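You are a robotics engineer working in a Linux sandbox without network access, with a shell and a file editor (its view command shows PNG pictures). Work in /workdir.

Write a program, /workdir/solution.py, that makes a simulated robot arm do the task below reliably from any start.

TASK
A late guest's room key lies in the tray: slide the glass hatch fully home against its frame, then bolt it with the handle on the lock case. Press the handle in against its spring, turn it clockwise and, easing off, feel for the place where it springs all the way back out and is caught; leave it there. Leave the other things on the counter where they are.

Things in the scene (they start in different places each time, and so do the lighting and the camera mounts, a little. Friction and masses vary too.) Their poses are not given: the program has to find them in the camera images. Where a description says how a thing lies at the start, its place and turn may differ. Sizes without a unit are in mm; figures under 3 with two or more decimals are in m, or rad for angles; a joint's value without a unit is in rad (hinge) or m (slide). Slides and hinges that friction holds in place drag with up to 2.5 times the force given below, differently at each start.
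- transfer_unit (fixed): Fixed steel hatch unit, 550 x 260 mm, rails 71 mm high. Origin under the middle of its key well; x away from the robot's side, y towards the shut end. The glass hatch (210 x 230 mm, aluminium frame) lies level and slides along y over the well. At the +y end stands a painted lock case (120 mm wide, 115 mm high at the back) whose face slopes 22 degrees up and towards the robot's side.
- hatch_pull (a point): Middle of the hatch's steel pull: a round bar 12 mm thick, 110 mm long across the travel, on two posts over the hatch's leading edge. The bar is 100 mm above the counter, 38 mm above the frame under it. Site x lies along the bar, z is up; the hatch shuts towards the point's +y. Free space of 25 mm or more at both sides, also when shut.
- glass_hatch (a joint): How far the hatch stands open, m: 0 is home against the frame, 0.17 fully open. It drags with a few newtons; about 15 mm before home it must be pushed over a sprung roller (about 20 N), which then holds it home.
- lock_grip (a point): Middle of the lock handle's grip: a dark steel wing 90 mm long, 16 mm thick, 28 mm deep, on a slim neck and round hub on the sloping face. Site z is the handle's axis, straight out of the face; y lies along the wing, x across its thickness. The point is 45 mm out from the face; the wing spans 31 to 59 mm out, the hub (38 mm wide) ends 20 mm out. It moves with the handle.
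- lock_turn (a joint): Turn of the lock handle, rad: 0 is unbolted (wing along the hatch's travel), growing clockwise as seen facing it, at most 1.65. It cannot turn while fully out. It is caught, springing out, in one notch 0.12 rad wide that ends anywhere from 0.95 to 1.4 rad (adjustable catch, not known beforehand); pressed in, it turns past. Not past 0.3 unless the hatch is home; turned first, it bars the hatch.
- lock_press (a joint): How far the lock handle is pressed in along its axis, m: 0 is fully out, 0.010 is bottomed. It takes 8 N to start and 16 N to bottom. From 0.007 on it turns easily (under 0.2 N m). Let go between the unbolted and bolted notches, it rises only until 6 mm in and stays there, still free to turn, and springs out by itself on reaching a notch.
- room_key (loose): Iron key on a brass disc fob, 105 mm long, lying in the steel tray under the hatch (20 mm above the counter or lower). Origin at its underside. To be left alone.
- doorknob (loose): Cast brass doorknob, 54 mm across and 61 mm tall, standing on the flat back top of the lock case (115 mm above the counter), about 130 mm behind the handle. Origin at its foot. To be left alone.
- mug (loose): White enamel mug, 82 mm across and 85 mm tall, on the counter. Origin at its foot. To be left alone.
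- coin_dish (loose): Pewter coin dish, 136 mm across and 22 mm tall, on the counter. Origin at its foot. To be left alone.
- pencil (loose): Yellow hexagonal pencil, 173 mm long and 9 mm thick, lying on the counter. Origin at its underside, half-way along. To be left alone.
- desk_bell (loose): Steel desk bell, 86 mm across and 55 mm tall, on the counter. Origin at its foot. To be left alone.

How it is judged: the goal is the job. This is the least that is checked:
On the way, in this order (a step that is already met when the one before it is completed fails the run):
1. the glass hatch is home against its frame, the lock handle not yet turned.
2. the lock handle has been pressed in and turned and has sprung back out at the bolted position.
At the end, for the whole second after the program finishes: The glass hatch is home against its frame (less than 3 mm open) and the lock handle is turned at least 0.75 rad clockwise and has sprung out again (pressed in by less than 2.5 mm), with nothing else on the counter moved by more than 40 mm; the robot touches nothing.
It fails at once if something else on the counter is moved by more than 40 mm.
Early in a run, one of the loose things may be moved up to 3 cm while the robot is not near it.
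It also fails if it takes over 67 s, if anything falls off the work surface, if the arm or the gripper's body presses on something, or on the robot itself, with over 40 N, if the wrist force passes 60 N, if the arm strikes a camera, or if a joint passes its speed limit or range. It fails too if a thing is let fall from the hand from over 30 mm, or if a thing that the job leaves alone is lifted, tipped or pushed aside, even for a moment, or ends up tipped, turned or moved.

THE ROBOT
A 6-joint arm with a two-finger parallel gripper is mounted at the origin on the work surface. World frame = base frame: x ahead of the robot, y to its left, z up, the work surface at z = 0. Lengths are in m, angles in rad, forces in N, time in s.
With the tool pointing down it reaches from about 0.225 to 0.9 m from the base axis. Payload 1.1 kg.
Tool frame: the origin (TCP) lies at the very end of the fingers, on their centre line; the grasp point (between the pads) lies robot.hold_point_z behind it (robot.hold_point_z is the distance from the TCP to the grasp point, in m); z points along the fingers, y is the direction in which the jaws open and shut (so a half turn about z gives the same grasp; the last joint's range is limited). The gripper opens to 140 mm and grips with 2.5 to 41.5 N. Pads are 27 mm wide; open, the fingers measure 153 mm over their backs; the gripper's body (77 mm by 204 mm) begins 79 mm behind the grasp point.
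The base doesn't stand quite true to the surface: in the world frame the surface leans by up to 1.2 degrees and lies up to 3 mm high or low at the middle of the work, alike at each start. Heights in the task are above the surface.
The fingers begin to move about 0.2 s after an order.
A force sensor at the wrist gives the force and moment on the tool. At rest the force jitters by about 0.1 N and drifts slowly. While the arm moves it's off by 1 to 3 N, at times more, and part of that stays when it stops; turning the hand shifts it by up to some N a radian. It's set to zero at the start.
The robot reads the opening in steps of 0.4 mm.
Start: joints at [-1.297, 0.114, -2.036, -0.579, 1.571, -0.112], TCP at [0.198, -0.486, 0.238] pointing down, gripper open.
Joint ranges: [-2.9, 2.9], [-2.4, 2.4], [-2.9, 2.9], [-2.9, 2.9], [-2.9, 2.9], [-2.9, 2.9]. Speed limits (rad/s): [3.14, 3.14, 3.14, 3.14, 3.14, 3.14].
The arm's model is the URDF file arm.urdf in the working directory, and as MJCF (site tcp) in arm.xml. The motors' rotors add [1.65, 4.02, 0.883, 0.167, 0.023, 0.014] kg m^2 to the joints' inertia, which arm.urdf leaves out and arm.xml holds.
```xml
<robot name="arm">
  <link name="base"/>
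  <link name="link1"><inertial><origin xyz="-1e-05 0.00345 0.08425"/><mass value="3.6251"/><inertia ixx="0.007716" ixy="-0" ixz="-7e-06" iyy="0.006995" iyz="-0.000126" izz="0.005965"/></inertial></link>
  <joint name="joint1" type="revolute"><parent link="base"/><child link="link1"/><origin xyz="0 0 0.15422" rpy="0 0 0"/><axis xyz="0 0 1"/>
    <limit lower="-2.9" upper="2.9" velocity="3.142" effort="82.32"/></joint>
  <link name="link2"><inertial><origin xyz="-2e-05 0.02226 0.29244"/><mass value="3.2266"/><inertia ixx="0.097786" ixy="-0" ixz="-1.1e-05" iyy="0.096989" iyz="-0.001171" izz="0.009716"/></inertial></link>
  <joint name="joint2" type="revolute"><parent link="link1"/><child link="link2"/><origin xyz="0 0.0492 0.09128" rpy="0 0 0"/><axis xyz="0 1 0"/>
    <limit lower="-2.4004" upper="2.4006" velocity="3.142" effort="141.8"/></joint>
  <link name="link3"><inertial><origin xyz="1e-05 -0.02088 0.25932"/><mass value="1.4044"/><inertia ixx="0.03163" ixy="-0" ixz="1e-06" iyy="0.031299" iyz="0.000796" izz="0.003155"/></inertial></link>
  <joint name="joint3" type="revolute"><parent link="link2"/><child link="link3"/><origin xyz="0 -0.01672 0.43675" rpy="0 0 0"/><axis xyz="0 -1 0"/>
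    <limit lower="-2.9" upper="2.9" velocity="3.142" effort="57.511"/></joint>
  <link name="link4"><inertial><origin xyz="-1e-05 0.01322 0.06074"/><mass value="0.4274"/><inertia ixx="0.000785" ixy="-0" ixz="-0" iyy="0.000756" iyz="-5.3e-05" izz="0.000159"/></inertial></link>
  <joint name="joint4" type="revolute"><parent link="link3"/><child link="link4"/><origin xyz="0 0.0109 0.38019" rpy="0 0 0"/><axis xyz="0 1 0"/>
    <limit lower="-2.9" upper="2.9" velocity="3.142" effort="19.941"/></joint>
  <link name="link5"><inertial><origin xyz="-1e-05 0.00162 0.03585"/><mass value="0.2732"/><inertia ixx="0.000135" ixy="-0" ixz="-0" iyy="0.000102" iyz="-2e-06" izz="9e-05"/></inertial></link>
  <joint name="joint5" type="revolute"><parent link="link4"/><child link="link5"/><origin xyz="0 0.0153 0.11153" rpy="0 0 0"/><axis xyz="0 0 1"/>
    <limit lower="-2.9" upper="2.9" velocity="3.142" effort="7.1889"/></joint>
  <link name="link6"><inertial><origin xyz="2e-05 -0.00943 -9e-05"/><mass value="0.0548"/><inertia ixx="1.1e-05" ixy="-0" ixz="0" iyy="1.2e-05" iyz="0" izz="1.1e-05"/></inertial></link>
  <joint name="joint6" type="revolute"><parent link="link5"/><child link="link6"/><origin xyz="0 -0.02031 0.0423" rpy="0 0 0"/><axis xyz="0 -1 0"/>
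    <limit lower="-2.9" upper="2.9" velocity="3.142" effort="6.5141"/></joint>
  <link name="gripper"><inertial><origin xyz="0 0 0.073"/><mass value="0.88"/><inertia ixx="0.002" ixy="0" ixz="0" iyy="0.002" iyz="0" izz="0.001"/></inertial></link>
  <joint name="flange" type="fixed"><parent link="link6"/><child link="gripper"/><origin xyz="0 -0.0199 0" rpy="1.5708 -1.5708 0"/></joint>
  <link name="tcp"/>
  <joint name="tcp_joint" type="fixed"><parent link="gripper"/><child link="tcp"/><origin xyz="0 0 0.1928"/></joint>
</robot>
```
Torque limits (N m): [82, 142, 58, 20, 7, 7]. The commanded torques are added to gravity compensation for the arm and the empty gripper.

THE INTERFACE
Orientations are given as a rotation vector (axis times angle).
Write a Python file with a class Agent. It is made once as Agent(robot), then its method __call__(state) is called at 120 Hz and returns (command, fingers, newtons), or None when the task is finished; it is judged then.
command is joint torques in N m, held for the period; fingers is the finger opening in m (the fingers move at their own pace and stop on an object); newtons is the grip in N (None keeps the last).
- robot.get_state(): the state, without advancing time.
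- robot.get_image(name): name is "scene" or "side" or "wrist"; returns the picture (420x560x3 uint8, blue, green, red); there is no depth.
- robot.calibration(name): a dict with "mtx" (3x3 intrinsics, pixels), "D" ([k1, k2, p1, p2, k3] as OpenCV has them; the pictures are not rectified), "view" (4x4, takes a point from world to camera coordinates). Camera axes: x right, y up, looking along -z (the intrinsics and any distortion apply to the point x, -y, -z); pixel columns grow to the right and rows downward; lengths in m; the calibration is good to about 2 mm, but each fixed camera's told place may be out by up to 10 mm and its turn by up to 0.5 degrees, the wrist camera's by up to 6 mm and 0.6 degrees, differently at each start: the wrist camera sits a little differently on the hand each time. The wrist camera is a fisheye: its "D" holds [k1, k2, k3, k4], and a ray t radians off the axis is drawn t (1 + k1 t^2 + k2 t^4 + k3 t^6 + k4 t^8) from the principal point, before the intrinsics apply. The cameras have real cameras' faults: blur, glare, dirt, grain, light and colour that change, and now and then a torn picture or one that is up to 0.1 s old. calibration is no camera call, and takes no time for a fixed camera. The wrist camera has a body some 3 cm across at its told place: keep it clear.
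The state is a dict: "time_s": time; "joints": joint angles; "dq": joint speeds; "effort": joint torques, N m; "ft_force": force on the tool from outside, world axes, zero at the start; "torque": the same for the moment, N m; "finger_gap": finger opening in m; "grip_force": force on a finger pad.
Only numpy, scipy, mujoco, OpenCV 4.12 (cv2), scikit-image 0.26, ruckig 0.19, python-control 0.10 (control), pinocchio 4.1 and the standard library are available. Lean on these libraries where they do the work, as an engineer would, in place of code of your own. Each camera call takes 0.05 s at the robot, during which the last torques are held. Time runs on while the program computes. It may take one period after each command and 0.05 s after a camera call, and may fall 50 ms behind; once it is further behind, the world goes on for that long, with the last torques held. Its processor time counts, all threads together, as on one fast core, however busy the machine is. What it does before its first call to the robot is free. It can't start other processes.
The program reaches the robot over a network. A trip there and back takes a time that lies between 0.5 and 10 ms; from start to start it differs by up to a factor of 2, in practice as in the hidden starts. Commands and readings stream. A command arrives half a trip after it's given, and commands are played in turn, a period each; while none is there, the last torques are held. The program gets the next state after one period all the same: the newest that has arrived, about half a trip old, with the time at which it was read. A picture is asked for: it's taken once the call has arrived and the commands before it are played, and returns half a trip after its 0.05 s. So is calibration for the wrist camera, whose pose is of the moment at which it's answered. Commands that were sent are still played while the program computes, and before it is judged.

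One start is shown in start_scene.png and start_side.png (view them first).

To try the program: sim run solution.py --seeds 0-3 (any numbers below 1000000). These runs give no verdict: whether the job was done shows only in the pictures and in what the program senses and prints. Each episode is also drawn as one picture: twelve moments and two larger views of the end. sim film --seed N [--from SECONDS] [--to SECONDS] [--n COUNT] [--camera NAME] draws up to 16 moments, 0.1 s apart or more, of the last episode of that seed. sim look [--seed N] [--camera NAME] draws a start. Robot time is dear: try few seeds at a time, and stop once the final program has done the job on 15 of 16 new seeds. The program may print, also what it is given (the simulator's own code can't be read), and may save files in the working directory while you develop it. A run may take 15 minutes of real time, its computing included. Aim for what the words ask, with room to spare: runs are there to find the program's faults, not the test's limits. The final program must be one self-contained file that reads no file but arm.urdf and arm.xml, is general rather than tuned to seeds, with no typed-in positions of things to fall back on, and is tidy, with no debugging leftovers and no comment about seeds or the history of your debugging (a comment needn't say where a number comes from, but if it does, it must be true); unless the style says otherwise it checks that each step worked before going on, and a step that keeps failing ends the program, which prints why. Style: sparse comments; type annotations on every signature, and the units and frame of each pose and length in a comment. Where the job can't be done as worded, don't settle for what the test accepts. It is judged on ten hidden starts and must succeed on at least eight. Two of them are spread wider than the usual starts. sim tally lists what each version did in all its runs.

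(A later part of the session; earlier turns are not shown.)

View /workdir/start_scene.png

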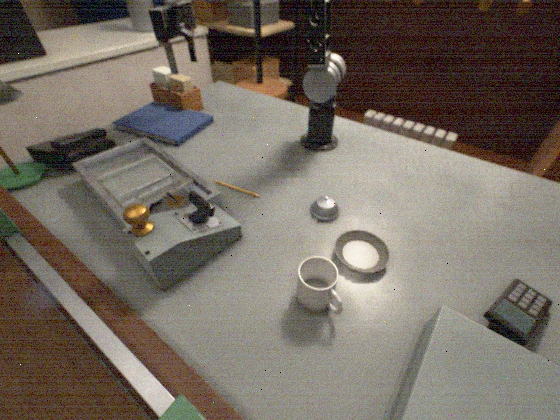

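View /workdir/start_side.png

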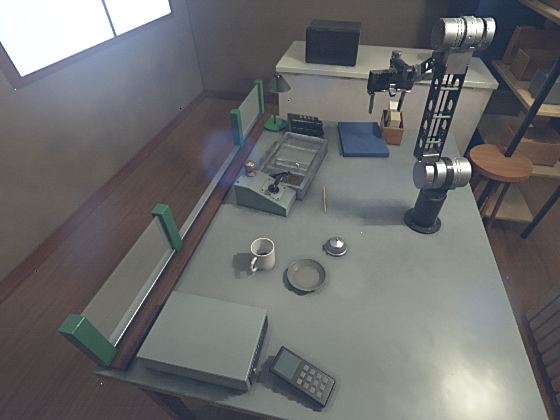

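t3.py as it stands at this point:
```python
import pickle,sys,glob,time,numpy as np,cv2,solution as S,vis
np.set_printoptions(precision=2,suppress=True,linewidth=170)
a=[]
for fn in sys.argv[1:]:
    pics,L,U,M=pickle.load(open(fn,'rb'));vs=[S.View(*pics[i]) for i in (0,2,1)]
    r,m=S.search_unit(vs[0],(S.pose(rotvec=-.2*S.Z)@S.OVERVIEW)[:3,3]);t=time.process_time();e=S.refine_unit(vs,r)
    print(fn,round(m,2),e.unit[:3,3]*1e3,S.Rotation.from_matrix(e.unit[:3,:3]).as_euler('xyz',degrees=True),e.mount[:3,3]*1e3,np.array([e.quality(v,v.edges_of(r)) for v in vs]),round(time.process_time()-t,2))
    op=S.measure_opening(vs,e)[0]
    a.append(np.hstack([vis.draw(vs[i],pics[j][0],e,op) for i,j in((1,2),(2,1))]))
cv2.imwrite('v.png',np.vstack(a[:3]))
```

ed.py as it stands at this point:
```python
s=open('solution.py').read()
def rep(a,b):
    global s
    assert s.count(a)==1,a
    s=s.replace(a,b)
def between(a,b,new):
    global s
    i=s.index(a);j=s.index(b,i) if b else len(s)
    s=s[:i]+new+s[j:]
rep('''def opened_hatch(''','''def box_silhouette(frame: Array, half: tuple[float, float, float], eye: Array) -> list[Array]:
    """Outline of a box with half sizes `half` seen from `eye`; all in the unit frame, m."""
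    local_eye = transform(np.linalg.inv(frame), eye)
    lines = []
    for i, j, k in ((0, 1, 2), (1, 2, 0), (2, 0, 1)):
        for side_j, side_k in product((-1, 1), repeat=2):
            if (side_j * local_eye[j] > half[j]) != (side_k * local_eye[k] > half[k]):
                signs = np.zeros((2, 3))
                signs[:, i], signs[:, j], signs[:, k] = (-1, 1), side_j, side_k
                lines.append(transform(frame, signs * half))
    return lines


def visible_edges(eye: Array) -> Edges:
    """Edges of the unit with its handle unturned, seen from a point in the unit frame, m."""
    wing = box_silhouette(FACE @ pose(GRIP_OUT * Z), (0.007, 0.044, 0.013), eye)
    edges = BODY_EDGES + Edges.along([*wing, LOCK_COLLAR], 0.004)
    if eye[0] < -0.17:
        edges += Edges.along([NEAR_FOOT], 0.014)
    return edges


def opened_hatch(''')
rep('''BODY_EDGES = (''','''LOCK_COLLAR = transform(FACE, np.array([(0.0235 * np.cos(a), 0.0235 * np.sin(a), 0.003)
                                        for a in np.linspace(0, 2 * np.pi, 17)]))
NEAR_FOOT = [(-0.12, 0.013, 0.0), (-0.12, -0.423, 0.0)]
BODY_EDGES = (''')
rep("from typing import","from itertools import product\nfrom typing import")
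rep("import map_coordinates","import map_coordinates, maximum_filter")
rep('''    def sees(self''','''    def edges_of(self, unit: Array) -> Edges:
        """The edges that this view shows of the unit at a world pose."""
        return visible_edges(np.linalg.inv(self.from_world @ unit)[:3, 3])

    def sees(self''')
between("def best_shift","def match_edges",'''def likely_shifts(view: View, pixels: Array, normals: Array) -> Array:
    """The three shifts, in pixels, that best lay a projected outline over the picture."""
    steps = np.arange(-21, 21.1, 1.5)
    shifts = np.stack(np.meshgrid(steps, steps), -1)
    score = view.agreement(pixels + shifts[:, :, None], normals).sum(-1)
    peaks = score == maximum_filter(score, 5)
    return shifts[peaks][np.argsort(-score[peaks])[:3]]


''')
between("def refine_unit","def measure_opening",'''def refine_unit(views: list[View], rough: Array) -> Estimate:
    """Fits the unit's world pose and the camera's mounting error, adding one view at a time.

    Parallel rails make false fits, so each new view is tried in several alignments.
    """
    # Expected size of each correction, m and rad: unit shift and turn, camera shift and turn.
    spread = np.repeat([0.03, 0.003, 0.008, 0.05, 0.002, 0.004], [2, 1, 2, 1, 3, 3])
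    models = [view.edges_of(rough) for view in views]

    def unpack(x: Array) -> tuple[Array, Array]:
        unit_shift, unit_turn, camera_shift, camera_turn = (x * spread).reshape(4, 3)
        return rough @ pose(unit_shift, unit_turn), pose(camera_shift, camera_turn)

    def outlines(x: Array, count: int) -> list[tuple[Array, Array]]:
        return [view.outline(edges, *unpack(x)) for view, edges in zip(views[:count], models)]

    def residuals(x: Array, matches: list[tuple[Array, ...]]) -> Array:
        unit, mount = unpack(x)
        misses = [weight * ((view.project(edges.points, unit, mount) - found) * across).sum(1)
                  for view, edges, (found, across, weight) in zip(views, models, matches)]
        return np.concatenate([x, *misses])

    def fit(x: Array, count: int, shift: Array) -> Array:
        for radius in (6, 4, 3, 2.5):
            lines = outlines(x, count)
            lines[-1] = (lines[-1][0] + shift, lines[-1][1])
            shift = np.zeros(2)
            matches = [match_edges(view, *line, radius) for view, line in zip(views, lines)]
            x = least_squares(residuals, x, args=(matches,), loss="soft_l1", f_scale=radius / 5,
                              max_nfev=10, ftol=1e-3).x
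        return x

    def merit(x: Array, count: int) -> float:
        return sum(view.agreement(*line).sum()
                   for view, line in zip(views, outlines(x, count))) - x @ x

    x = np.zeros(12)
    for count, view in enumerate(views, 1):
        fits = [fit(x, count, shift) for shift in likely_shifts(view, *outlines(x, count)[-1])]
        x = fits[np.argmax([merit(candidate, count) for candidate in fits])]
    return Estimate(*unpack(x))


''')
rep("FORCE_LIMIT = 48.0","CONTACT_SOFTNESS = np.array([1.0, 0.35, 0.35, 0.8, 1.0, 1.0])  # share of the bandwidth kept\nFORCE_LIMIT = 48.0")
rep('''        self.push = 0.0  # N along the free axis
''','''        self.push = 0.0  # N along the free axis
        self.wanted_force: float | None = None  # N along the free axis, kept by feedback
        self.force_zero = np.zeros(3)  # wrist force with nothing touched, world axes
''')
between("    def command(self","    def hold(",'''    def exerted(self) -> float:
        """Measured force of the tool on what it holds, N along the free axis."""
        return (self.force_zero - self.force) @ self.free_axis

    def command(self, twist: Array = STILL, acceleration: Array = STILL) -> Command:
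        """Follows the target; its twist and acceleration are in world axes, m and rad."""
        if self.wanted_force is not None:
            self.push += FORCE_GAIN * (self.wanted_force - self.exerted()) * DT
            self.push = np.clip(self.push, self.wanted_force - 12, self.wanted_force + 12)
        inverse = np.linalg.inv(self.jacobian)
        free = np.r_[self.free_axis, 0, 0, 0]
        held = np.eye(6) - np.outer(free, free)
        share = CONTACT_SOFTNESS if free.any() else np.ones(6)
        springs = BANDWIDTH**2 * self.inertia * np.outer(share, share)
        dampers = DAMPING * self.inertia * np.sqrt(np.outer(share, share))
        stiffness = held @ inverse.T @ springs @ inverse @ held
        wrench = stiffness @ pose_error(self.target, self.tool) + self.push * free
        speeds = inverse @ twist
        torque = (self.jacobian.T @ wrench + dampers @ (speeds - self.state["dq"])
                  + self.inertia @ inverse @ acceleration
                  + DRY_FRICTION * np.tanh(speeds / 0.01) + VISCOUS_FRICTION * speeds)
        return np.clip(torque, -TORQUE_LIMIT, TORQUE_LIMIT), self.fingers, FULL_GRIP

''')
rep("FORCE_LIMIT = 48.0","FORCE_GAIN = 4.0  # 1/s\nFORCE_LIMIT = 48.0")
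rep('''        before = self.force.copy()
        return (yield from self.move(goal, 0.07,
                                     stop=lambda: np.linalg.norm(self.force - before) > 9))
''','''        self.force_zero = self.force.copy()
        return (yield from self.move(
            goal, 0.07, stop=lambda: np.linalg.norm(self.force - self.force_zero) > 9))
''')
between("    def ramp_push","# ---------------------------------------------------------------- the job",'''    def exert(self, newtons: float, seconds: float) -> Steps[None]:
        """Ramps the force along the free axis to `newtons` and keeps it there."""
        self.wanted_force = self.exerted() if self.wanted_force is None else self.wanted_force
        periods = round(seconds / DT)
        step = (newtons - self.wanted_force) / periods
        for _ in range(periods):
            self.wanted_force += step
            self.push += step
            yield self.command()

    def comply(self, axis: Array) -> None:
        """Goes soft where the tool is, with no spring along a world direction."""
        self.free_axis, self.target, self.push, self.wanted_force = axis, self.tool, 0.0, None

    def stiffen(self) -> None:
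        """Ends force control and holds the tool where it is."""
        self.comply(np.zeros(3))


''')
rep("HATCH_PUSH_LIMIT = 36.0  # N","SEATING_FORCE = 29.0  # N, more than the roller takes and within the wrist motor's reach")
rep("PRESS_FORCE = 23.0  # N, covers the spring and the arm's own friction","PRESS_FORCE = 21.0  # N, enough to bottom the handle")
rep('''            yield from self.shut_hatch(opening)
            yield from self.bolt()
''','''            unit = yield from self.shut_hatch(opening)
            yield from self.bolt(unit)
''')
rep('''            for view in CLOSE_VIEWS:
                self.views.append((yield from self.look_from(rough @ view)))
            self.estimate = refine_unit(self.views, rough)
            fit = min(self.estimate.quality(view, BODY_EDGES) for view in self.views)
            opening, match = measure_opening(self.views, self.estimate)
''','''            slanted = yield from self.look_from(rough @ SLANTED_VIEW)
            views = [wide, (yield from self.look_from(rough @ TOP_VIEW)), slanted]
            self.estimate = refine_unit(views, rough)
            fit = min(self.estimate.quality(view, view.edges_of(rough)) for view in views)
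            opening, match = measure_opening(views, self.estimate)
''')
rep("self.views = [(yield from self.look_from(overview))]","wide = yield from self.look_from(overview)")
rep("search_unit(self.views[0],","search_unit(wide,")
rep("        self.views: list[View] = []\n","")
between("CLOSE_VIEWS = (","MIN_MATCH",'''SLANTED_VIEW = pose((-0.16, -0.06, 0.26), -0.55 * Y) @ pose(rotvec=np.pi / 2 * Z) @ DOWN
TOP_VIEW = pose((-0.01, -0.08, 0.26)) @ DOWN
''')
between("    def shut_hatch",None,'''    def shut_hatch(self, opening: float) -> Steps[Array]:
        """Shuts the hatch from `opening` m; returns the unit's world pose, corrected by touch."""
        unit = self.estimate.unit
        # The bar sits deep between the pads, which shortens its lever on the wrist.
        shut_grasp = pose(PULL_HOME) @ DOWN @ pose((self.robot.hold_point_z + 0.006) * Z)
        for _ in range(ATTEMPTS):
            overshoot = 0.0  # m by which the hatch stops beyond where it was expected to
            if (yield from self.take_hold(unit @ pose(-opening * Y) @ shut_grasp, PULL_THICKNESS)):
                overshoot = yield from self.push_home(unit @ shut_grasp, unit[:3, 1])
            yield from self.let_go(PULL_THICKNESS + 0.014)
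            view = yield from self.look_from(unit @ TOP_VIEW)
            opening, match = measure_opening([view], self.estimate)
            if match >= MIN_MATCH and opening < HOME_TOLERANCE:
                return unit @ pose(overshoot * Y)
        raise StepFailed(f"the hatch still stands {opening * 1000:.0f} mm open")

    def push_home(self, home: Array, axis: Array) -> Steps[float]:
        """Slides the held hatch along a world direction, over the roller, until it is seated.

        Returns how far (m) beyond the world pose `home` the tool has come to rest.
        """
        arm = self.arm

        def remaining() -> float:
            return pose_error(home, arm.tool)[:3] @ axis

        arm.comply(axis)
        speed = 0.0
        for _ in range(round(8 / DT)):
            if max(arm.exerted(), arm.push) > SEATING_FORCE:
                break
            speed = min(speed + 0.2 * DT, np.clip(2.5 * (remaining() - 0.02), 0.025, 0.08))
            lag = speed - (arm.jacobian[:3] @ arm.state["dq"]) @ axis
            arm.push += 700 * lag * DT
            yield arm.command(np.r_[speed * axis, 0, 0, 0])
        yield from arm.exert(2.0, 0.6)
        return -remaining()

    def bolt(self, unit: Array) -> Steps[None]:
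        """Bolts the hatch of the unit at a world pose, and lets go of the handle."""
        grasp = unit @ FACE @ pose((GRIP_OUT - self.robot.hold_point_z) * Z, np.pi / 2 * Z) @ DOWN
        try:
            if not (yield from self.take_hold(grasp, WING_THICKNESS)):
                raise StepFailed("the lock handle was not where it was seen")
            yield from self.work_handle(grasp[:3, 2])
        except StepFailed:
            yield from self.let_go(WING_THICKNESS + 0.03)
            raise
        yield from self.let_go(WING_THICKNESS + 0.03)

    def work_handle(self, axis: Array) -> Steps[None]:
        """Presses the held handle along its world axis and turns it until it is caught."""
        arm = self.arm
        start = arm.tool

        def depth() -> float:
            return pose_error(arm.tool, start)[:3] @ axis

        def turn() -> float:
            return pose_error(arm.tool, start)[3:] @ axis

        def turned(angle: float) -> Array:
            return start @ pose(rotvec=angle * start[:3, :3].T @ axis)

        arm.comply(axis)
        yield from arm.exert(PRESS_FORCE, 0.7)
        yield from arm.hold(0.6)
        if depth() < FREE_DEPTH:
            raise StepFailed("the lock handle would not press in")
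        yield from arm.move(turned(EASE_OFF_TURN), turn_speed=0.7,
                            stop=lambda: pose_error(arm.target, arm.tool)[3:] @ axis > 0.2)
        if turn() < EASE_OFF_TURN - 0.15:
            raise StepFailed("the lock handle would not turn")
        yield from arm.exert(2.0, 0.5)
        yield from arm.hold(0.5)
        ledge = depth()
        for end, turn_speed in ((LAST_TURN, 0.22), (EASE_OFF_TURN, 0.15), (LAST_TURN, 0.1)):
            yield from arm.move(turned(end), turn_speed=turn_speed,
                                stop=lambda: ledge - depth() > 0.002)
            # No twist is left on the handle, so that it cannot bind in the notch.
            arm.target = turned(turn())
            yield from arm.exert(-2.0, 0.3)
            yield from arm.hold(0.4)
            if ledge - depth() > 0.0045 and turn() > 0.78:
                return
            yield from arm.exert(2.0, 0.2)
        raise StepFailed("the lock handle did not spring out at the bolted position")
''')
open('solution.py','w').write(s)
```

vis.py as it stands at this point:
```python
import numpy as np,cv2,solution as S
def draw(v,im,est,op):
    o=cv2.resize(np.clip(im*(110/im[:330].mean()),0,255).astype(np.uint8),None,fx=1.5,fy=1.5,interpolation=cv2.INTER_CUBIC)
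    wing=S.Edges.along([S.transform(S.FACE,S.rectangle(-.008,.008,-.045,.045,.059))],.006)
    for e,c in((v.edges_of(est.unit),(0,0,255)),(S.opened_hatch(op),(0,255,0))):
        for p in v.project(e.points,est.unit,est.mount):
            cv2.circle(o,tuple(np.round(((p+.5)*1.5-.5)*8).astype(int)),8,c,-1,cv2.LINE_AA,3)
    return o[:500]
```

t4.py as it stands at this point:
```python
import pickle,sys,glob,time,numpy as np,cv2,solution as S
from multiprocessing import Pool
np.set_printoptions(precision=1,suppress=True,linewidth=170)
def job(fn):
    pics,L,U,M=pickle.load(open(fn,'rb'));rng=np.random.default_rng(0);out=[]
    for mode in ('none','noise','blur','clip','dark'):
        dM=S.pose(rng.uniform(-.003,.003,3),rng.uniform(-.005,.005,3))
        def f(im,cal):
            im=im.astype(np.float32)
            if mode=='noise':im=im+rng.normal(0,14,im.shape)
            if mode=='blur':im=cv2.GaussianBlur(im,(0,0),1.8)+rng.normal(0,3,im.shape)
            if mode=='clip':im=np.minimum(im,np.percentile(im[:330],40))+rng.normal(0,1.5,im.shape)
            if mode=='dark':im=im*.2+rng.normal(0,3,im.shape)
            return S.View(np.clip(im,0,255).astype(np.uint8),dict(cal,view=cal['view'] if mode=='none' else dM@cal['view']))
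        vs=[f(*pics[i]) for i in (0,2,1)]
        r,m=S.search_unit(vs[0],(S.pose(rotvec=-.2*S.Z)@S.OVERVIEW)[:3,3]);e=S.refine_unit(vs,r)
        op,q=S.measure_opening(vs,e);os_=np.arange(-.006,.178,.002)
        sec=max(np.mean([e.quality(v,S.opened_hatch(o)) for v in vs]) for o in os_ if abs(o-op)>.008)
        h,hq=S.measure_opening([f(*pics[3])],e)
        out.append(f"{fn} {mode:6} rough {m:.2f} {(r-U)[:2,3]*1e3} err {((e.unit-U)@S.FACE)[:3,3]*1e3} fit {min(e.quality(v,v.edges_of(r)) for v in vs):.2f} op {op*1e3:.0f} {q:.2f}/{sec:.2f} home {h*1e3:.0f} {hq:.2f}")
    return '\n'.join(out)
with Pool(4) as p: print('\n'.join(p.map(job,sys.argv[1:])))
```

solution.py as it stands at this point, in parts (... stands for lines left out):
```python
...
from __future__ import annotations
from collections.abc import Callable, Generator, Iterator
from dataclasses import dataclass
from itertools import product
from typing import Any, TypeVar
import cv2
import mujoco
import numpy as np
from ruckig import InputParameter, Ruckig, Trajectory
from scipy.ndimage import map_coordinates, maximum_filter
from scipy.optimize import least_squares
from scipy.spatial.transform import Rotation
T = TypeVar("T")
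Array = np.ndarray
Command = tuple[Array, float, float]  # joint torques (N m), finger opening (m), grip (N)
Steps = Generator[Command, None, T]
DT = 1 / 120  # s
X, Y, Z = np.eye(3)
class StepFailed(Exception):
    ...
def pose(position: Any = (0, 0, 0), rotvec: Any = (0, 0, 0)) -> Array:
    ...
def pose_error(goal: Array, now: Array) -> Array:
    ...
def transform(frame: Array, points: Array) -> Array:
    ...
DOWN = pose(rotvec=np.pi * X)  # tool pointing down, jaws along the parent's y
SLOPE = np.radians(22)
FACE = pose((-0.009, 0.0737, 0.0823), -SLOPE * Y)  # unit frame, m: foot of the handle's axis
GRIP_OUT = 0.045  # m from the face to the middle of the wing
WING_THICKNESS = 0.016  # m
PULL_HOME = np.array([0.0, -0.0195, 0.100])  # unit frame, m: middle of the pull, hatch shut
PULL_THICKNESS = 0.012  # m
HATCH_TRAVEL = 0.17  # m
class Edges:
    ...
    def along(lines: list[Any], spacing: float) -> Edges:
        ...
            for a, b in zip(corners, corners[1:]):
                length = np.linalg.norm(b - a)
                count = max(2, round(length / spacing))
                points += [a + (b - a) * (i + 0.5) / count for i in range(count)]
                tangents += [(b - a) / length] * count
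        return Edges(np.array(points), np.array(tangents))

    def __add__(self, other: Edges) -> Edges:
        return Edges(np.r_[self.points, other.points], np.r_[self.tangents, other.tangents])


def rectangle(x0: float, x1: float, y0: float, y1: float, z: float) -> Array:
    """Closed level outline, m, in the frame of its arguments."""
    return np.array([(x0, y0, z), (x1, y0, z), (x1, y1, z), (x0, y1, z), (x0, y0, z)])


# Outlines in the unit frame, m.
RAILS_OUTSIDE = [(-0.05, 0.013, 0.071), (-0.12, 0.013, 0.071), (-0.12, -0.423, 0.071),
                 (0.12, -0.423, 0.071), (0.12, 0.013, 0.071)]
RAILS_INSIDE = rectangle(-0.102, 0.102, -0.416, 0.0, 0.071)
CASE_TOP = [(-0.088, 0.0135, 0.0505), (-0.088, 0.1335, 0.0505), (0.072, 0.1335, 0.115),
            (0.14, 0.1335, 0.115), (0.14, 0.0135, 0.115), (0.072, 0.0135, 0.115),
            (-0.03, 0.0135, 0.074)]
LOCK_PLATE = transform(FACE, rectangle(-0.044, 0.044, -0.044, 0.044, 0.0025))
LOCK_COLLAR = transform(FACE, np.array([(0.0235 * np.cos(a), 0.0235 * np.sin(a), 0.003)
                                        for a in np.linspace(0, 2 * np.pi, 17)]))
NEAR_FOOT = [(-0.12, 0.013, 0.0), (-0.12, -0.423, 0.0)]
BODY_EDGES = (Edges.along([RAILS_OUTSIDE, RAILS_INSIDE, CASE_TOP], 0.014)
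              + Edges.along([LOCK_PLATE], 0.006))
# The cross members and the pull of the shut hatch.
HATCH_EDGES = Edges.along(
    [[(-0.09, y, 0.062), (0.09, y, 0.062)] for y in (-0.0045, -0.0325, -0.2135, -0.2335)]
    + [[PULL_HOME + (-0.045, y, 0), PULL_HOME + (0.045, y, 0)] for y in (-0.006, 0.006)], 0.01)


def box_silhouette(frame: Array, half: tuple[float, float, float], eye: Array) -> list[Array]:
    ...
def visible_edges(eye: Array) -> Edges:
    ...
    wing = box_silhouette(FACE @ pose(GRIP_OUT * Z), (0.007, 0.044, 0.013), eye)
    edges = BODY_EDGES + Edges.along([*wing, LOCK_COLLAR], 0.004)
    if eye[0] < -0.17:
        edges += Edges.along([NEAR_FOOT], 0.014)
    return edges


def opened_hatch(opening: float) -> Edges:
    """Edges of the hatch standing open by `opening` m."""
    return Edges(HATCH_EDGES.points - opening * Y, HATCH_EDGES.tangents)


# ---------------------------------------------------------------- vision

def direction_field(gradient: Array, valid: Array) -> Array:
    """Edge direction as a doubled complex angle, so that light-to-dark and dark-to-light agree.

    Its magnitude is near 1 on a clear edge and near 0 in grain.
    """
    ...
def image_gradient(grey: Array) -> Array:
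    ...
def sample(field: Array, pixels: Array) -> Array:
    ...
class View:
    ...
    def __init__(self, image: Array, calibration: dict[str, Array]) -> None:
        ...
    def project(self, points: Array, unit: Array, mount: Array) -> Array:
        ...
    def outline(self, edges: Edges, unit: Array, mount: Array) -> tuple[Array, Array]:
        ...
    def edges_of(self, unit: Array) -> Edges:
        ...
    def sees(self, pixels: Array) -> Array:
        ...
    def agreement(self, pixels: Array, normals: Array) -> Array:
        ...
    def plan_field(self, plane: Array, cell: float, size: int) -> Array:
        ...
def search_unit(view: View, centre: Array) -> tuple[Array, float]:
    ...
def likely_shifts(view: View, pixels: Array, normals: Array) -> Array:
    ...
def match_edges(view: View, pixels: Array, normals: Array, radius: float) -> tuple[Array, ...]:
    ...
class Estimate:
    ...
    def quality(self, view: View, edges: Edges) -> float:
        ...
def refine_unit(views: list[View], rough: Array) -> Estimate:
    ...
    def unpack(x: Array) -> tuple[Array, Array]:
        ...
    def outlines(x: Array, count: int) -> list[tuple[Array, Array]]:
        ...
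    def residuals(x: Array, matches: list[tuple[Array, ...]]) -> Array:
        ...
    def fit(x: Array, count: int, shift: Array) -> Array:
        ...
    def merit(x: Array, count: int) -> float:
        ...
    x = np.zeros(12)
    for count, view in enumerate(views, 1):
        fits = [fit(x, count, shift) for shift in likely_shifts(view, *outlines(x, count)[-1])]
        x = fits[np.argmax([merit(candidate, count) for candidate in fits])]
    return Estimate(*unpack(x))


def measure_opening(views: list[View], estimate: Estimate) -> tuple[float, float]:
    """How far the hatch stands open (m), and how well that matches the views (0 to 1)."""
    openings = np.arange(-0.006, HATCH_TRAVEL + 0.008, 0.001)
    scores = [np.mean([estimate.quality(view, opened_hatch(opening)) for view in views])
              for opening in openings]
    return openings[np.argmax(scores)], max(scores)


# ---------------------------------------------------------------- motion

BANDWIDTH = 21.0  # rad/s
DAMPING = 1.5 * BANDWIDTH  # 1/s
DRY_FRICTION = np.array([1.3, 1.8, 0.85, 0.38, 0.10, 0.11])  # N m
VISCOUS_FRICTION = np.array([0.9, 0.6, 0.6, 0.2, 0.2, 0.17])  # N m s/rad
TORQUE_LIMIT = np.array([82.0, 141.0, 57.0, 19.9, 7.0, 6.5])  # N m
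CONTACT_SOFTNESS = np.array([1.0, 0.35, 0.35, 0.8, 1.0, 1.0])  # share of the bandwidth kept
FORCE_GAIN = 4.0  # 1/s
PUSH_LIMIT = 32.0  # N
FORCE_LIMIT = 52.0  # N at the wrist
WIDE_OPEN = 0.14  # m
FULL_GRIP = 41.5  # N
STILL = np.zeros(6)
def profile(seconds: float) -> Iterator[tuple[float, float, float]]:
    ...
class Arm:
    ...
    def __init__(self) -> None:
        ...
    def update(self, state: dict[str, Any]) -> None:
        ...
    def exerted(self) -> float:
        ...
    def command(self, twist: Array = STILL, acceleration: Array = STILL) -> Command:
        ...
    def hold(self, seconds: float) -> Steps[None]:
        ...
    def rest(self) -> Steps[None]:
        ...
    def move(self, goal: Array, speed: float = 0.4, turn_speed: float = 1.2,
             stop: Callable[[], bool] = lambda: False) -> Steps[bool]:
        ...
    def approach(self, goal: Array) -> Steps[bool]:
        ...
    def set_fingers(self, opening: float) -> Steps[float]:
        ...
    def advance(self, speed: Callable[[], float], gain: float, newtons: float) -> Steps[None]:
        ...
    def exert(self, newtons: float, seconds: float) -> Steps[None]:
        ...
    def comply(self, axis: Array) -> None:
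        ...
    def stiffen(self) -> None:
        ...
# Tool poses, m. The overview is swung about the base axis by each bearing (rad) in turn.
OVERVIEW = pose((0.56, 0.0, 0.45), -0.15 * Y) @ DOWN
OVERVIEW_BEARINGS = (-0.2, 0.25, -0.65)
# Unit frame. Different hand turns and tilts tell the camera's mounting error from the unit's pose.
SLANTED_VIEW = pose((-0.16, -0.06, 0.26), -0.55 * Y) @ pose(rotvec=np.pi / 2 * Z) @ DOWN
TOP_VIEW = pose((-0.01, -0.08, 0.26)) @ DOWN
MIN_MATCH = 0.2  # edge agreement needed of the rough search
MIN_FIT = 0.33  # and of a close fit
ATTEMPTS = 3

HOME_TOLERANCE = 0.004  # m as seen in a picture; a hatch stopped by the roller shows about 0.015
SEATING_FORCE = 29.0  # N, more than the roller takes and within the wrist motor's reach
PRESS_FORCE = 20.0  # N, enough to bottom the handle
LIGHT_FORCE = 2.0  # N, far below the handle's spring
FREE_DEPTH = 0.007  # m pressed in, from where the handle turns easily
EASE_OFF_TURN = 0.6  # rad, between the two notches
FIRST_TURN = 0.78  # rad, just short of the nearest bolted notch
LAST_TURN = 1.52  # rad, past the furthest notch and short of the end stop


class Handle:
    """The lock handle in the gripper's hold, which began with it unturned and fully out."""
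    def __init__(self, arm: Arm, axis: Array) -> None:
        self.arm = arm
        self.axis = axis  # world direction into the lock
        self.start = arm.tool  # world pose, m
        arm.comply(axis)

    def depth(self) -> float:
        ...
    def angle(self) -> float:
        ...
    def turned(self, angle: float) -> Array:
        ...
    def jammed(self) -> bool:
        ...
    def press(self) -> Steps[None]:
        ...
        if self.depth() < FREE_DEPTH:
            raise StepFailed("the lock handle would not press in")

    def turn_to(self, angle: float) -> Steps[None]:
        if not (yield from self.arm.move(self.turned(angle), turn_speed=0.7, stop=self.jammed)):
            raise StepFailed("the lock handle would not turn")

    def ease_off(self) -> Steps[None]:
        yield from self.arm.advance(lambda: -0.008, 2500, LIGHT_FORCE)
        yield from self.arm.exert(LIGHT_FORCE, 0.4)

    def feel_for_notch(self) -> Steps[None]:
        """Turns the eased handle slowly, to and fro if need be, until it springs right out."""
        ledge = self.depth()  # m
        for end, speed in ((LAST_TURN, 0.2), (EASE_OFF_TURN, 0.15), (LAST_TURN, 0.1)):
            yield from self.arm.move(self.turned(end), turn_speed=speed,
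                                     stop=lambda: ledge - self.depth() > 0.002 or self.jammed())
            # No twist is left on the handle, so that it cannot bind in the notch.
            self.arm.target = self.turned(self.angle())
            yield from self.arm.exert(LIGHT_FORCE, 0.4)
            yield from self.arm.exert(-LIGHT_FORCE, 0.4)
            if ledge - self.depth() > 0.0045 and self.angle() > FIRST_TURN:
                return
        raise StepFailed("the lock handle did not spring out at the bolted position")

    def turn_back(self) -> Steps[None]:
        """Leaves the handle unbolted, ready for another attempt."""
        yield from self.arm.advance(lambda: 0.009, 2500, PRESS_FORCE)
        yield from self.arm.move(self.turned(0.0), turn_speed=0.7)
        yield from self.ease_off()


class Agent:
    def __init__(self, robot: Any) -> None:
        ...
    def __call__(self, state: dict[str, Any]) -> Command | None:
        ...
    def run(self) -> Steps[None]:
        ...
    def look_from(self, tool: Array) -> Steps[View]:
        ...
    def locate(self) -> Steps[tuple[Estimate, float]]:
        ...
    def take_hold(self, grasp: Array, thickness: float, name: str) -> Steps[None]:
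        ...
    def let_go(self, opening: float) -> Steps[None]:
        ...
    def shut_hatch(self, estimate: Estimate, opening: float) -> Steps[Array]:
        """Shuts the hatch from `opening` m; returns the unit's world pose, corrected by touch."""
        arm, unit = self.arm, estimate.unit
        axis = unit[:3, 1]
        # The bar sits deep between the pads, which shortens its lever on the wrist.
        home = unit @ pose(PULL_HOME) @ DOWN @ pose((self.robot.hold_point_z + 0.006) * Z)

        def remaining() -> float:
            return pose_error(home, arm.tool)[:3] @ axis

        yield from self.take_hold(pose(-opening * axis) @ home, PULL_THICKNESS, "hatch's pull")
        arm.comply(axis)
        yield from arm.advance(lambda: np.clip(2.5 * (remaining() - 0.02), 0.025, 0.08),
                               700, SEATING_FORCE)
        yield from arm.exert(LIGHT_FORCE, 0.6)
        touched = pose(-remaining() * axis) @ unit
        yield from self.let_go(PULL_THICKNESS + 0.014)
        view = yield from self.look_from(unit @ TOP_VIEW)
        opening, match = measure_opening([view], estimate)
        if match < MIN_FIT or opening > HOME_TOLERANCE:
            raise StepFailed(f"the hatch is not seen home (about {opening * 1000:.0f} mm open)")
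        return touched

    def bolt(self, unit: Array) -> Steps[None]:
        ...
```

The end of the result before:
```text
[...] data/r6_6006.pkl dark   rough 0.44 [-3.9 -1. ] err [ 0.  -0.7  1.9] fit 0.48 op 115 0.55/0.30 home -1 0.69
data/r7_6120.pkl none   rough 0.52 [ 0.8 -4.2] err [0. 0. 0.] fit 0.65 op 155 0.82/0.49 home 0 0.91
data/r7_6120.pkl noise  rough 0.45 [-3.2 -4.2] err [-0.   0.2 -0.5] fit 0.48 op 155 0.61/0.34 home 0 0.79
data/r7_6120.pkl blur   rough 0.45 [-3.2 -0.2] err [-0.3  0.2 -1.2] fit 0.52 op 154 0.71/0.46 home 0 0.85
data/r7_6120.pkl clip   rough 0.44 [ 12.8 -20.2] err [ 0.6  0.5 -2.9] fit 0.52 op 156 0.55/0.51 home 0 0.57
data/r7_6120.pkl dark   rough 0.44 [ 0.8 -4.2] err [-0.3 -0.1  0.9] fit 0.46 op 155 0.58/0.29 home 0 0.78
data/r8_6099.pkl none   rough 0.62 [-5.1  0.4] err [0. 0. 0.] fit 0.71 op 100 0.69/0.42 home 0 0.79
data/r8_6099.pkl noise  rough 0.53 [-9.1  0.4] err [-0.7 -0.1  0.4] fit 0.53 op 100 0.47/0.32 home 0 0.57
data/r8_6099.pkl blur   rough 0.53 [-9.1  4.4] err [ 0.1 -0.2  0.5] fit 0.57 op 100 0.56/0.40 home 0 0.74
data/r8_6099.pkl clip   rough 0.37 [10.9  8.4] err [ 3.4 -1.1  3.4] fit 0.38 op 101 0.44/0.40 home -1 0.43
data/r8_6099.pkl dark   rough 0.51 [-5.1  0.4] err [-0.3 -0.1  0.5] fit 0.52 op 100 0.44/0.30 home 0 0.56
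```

```bash
cd /workdir; cat > ed3.py <<'E'
exec(open('ed.py').read().split("rep('''def opened_hatch(")[0])
rep('''for y in (-0.006, 0.006)], 0.01)
''','''for y in (-0.006, 0.006)], 0.01)
# The dark pin that sticks out ahead of the hatch, and enters the lock case as it shuts.
PIN_EDGES = Edges.along([rectangle(-0.022, -0.014, 0.0, 0.044, 0.058)[1:]], 0.004)
''')
between("def opened_hatch","# ---------------------------------------------------------------- vision","")
rep('''    def __add__''','''    def opened(self, opening: float) -> Edges:
        """These edges of the shut hatch, with it open by `opening` m."""
        return Edges(self.points - opening * Y, self.tangents)

    def __add__''')
between("def measure_opening","# ---------------------------------------------------------------- motion",'''def measure_opening(views: list[View], estimate: Estimate) -> tuple[float, float]:
    """How far the hatch stands open (m), and how well that matches the views (0 to 1)."""

    def match(edges: Edges, opening: float) -> float:
        return np.mean([estimate.quality(view, edges.opened(opening)) for view in views])

    openings = np.arange(-0.002, HATCH_TRAVEL + 0.008, 0.001)
    # The pin shows even when glare washes out the bright frame.
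    scores = [match(HATCH_EDGES, opening) + 0.4 * (opening > 0.05) * match(PIN_EDGES, opening)
              for opening in openings]
    best = openings[np.argmax(scores)]
    return best, match(HATCH_EDGES, best)


''')
rep("MIN_FIT = 0.33","MIN_FIT = 0.28")
between("        ledge = self.depth()  # m","    def turn_back",'''        for end, speed in ((LAST_TURN, 0.2), (EASE_OFF_TURN, 0.15), (LAST_TURN, 0.1)):
            ledge = self.depth()  # m
            yield from self.arm.move(self.turned(end), turn_speed=speed,
                                     stop=lambda: ledge - self.depth() > 0.002 or self.jammed())
            # No twist is left on the handle, so that it cannot bind in the notch.
            self.arm.target = self.turned(self.angle())
            yield from self.arm.exert(LIGHT_FORCE, 0.4)
            yield from self.arm.exert(-LIGHT_FORCE, 0.4)
            if self.bottom - self.depth() > SPRUNG_RISE and self.angle() > FIRST_TURN:
                return
        raise StepFailed("the lock handle did not spring out at the bolted position")

''')
rep("        arm.comply(axis)\n\n    def depth","        self.bottom = 0.0  # depth when pressed right in, m; it takes in any slip of the pads\n        arm.comply(axis)\n\n    def depth")
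rep('''    def ease_off(self) -> Steps[None]:
''','''    def ease_off(self) -> Steps[None]:
        self.bottom = self.depth()
''')
rep("EASE_OFF_TURN = 0.6","SPRUNG_RISE = 0.0085  # m of the handle's 0.010 stroke\nEASE_OFF_TURN = 0.6")
open('solution.py','w').write(s)
E
python ed3.py; sed -i 's/S.opened_hatch(op)/(S.HATCH_EDGES+S.PIN_EDGES).opened(op)/' vis.py
sed -i 's/os_=np.arange(-.006/os_=np.arange(-.002/; s/^        sec=.*/        sc=lambda o,vs:np.mean([e.quality(v,S.HATCH_EDGES.opened(o))+.4*(o>.05)*e.quality(v,S.PIN_EDGES.opened(o)) for v in vs]);q=sc(op,vs);sec=max(sc(o,vs) for o in os_ if abs(o-op)>.008)/; s/h,hq=S.measure_opening(\[f(\*pics\[3\])\],e)/hv=[f(*pics[3])];h,hq=S.measure_opening(hv,e);hs=max(sc(o,hv) for o in os_ if abs(o-h)>.008)/; s/{hq:.2f}/{hq:.2f}\/{hs:.2f}/' t4.py
OMP_NUM_THREADS=1 OPENBLAS_NUM_THREADS=1 python t4.py data/r[0345678]_* | grep -E 'none|clip|r3_' | cut -c1-25,75-; python t3.py data/r[358]_* >/dev/null
```

View /workdir/v.png

```text
data/r0_6426.pkl none   r66 op 102 1.08/0.46 home 0 0.92/0.51
data/r0_6426.pkl clip   r31 op 101 0.77/0.41 home -1 0.59/0.30
data/r3_6168.pkl none   r141 0.94/0.64 home 0 0.84/0.59
data/r3_6168.pkl noise  r42 op 141 0.53/0.29 home 0 0.58/0.21
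data/r3_6168.pkl blur   r0.48 op 140 0.70/0.41 home 0 0.71/0.37
data/r3_6168.pkl clip   r43 op 140 0.66/0.52 home 0 0.62/0.45
data/r3_6168.pkl dark   r0.41 op 141 0.50/0.28 home 0 0.57/0.18
data/r4_6483.pkl none   r98 1.08/0.48 home 0 0.87/0.58
data/r4_6483.pkl clip   r40 op 98 0.75/0.49 home 0 0.69/0.42
data/r5_6389.pkl none   r93 1.04/0.47 home 0 0.93/0.53
data/r5_6389.pkl clip   r0.55 op 92 0.77/0.40 home 0 0.77/0.43
data/r6_6006.pkl none   r116 1.04/0.48 home -1 0.90/0.60
data/r6_6006.pkl clip   r op 116 0.70/0.41 home -1 0.45/0.26
data/r7_6120.pkl none   r155 0.96/0.50 home 0 0.91/0.52
data/r7_6120.pkl clip   r0.52 op 156 0.70/0.45 home 0 0.57/0.30
data/r8_6099.pkl none   r101 0.90/0.39 home 0 0.79/0.57
data/r8_6099.pkl clip   r38 op 101 0.63/0.33 home -1 0.43/0.32
```

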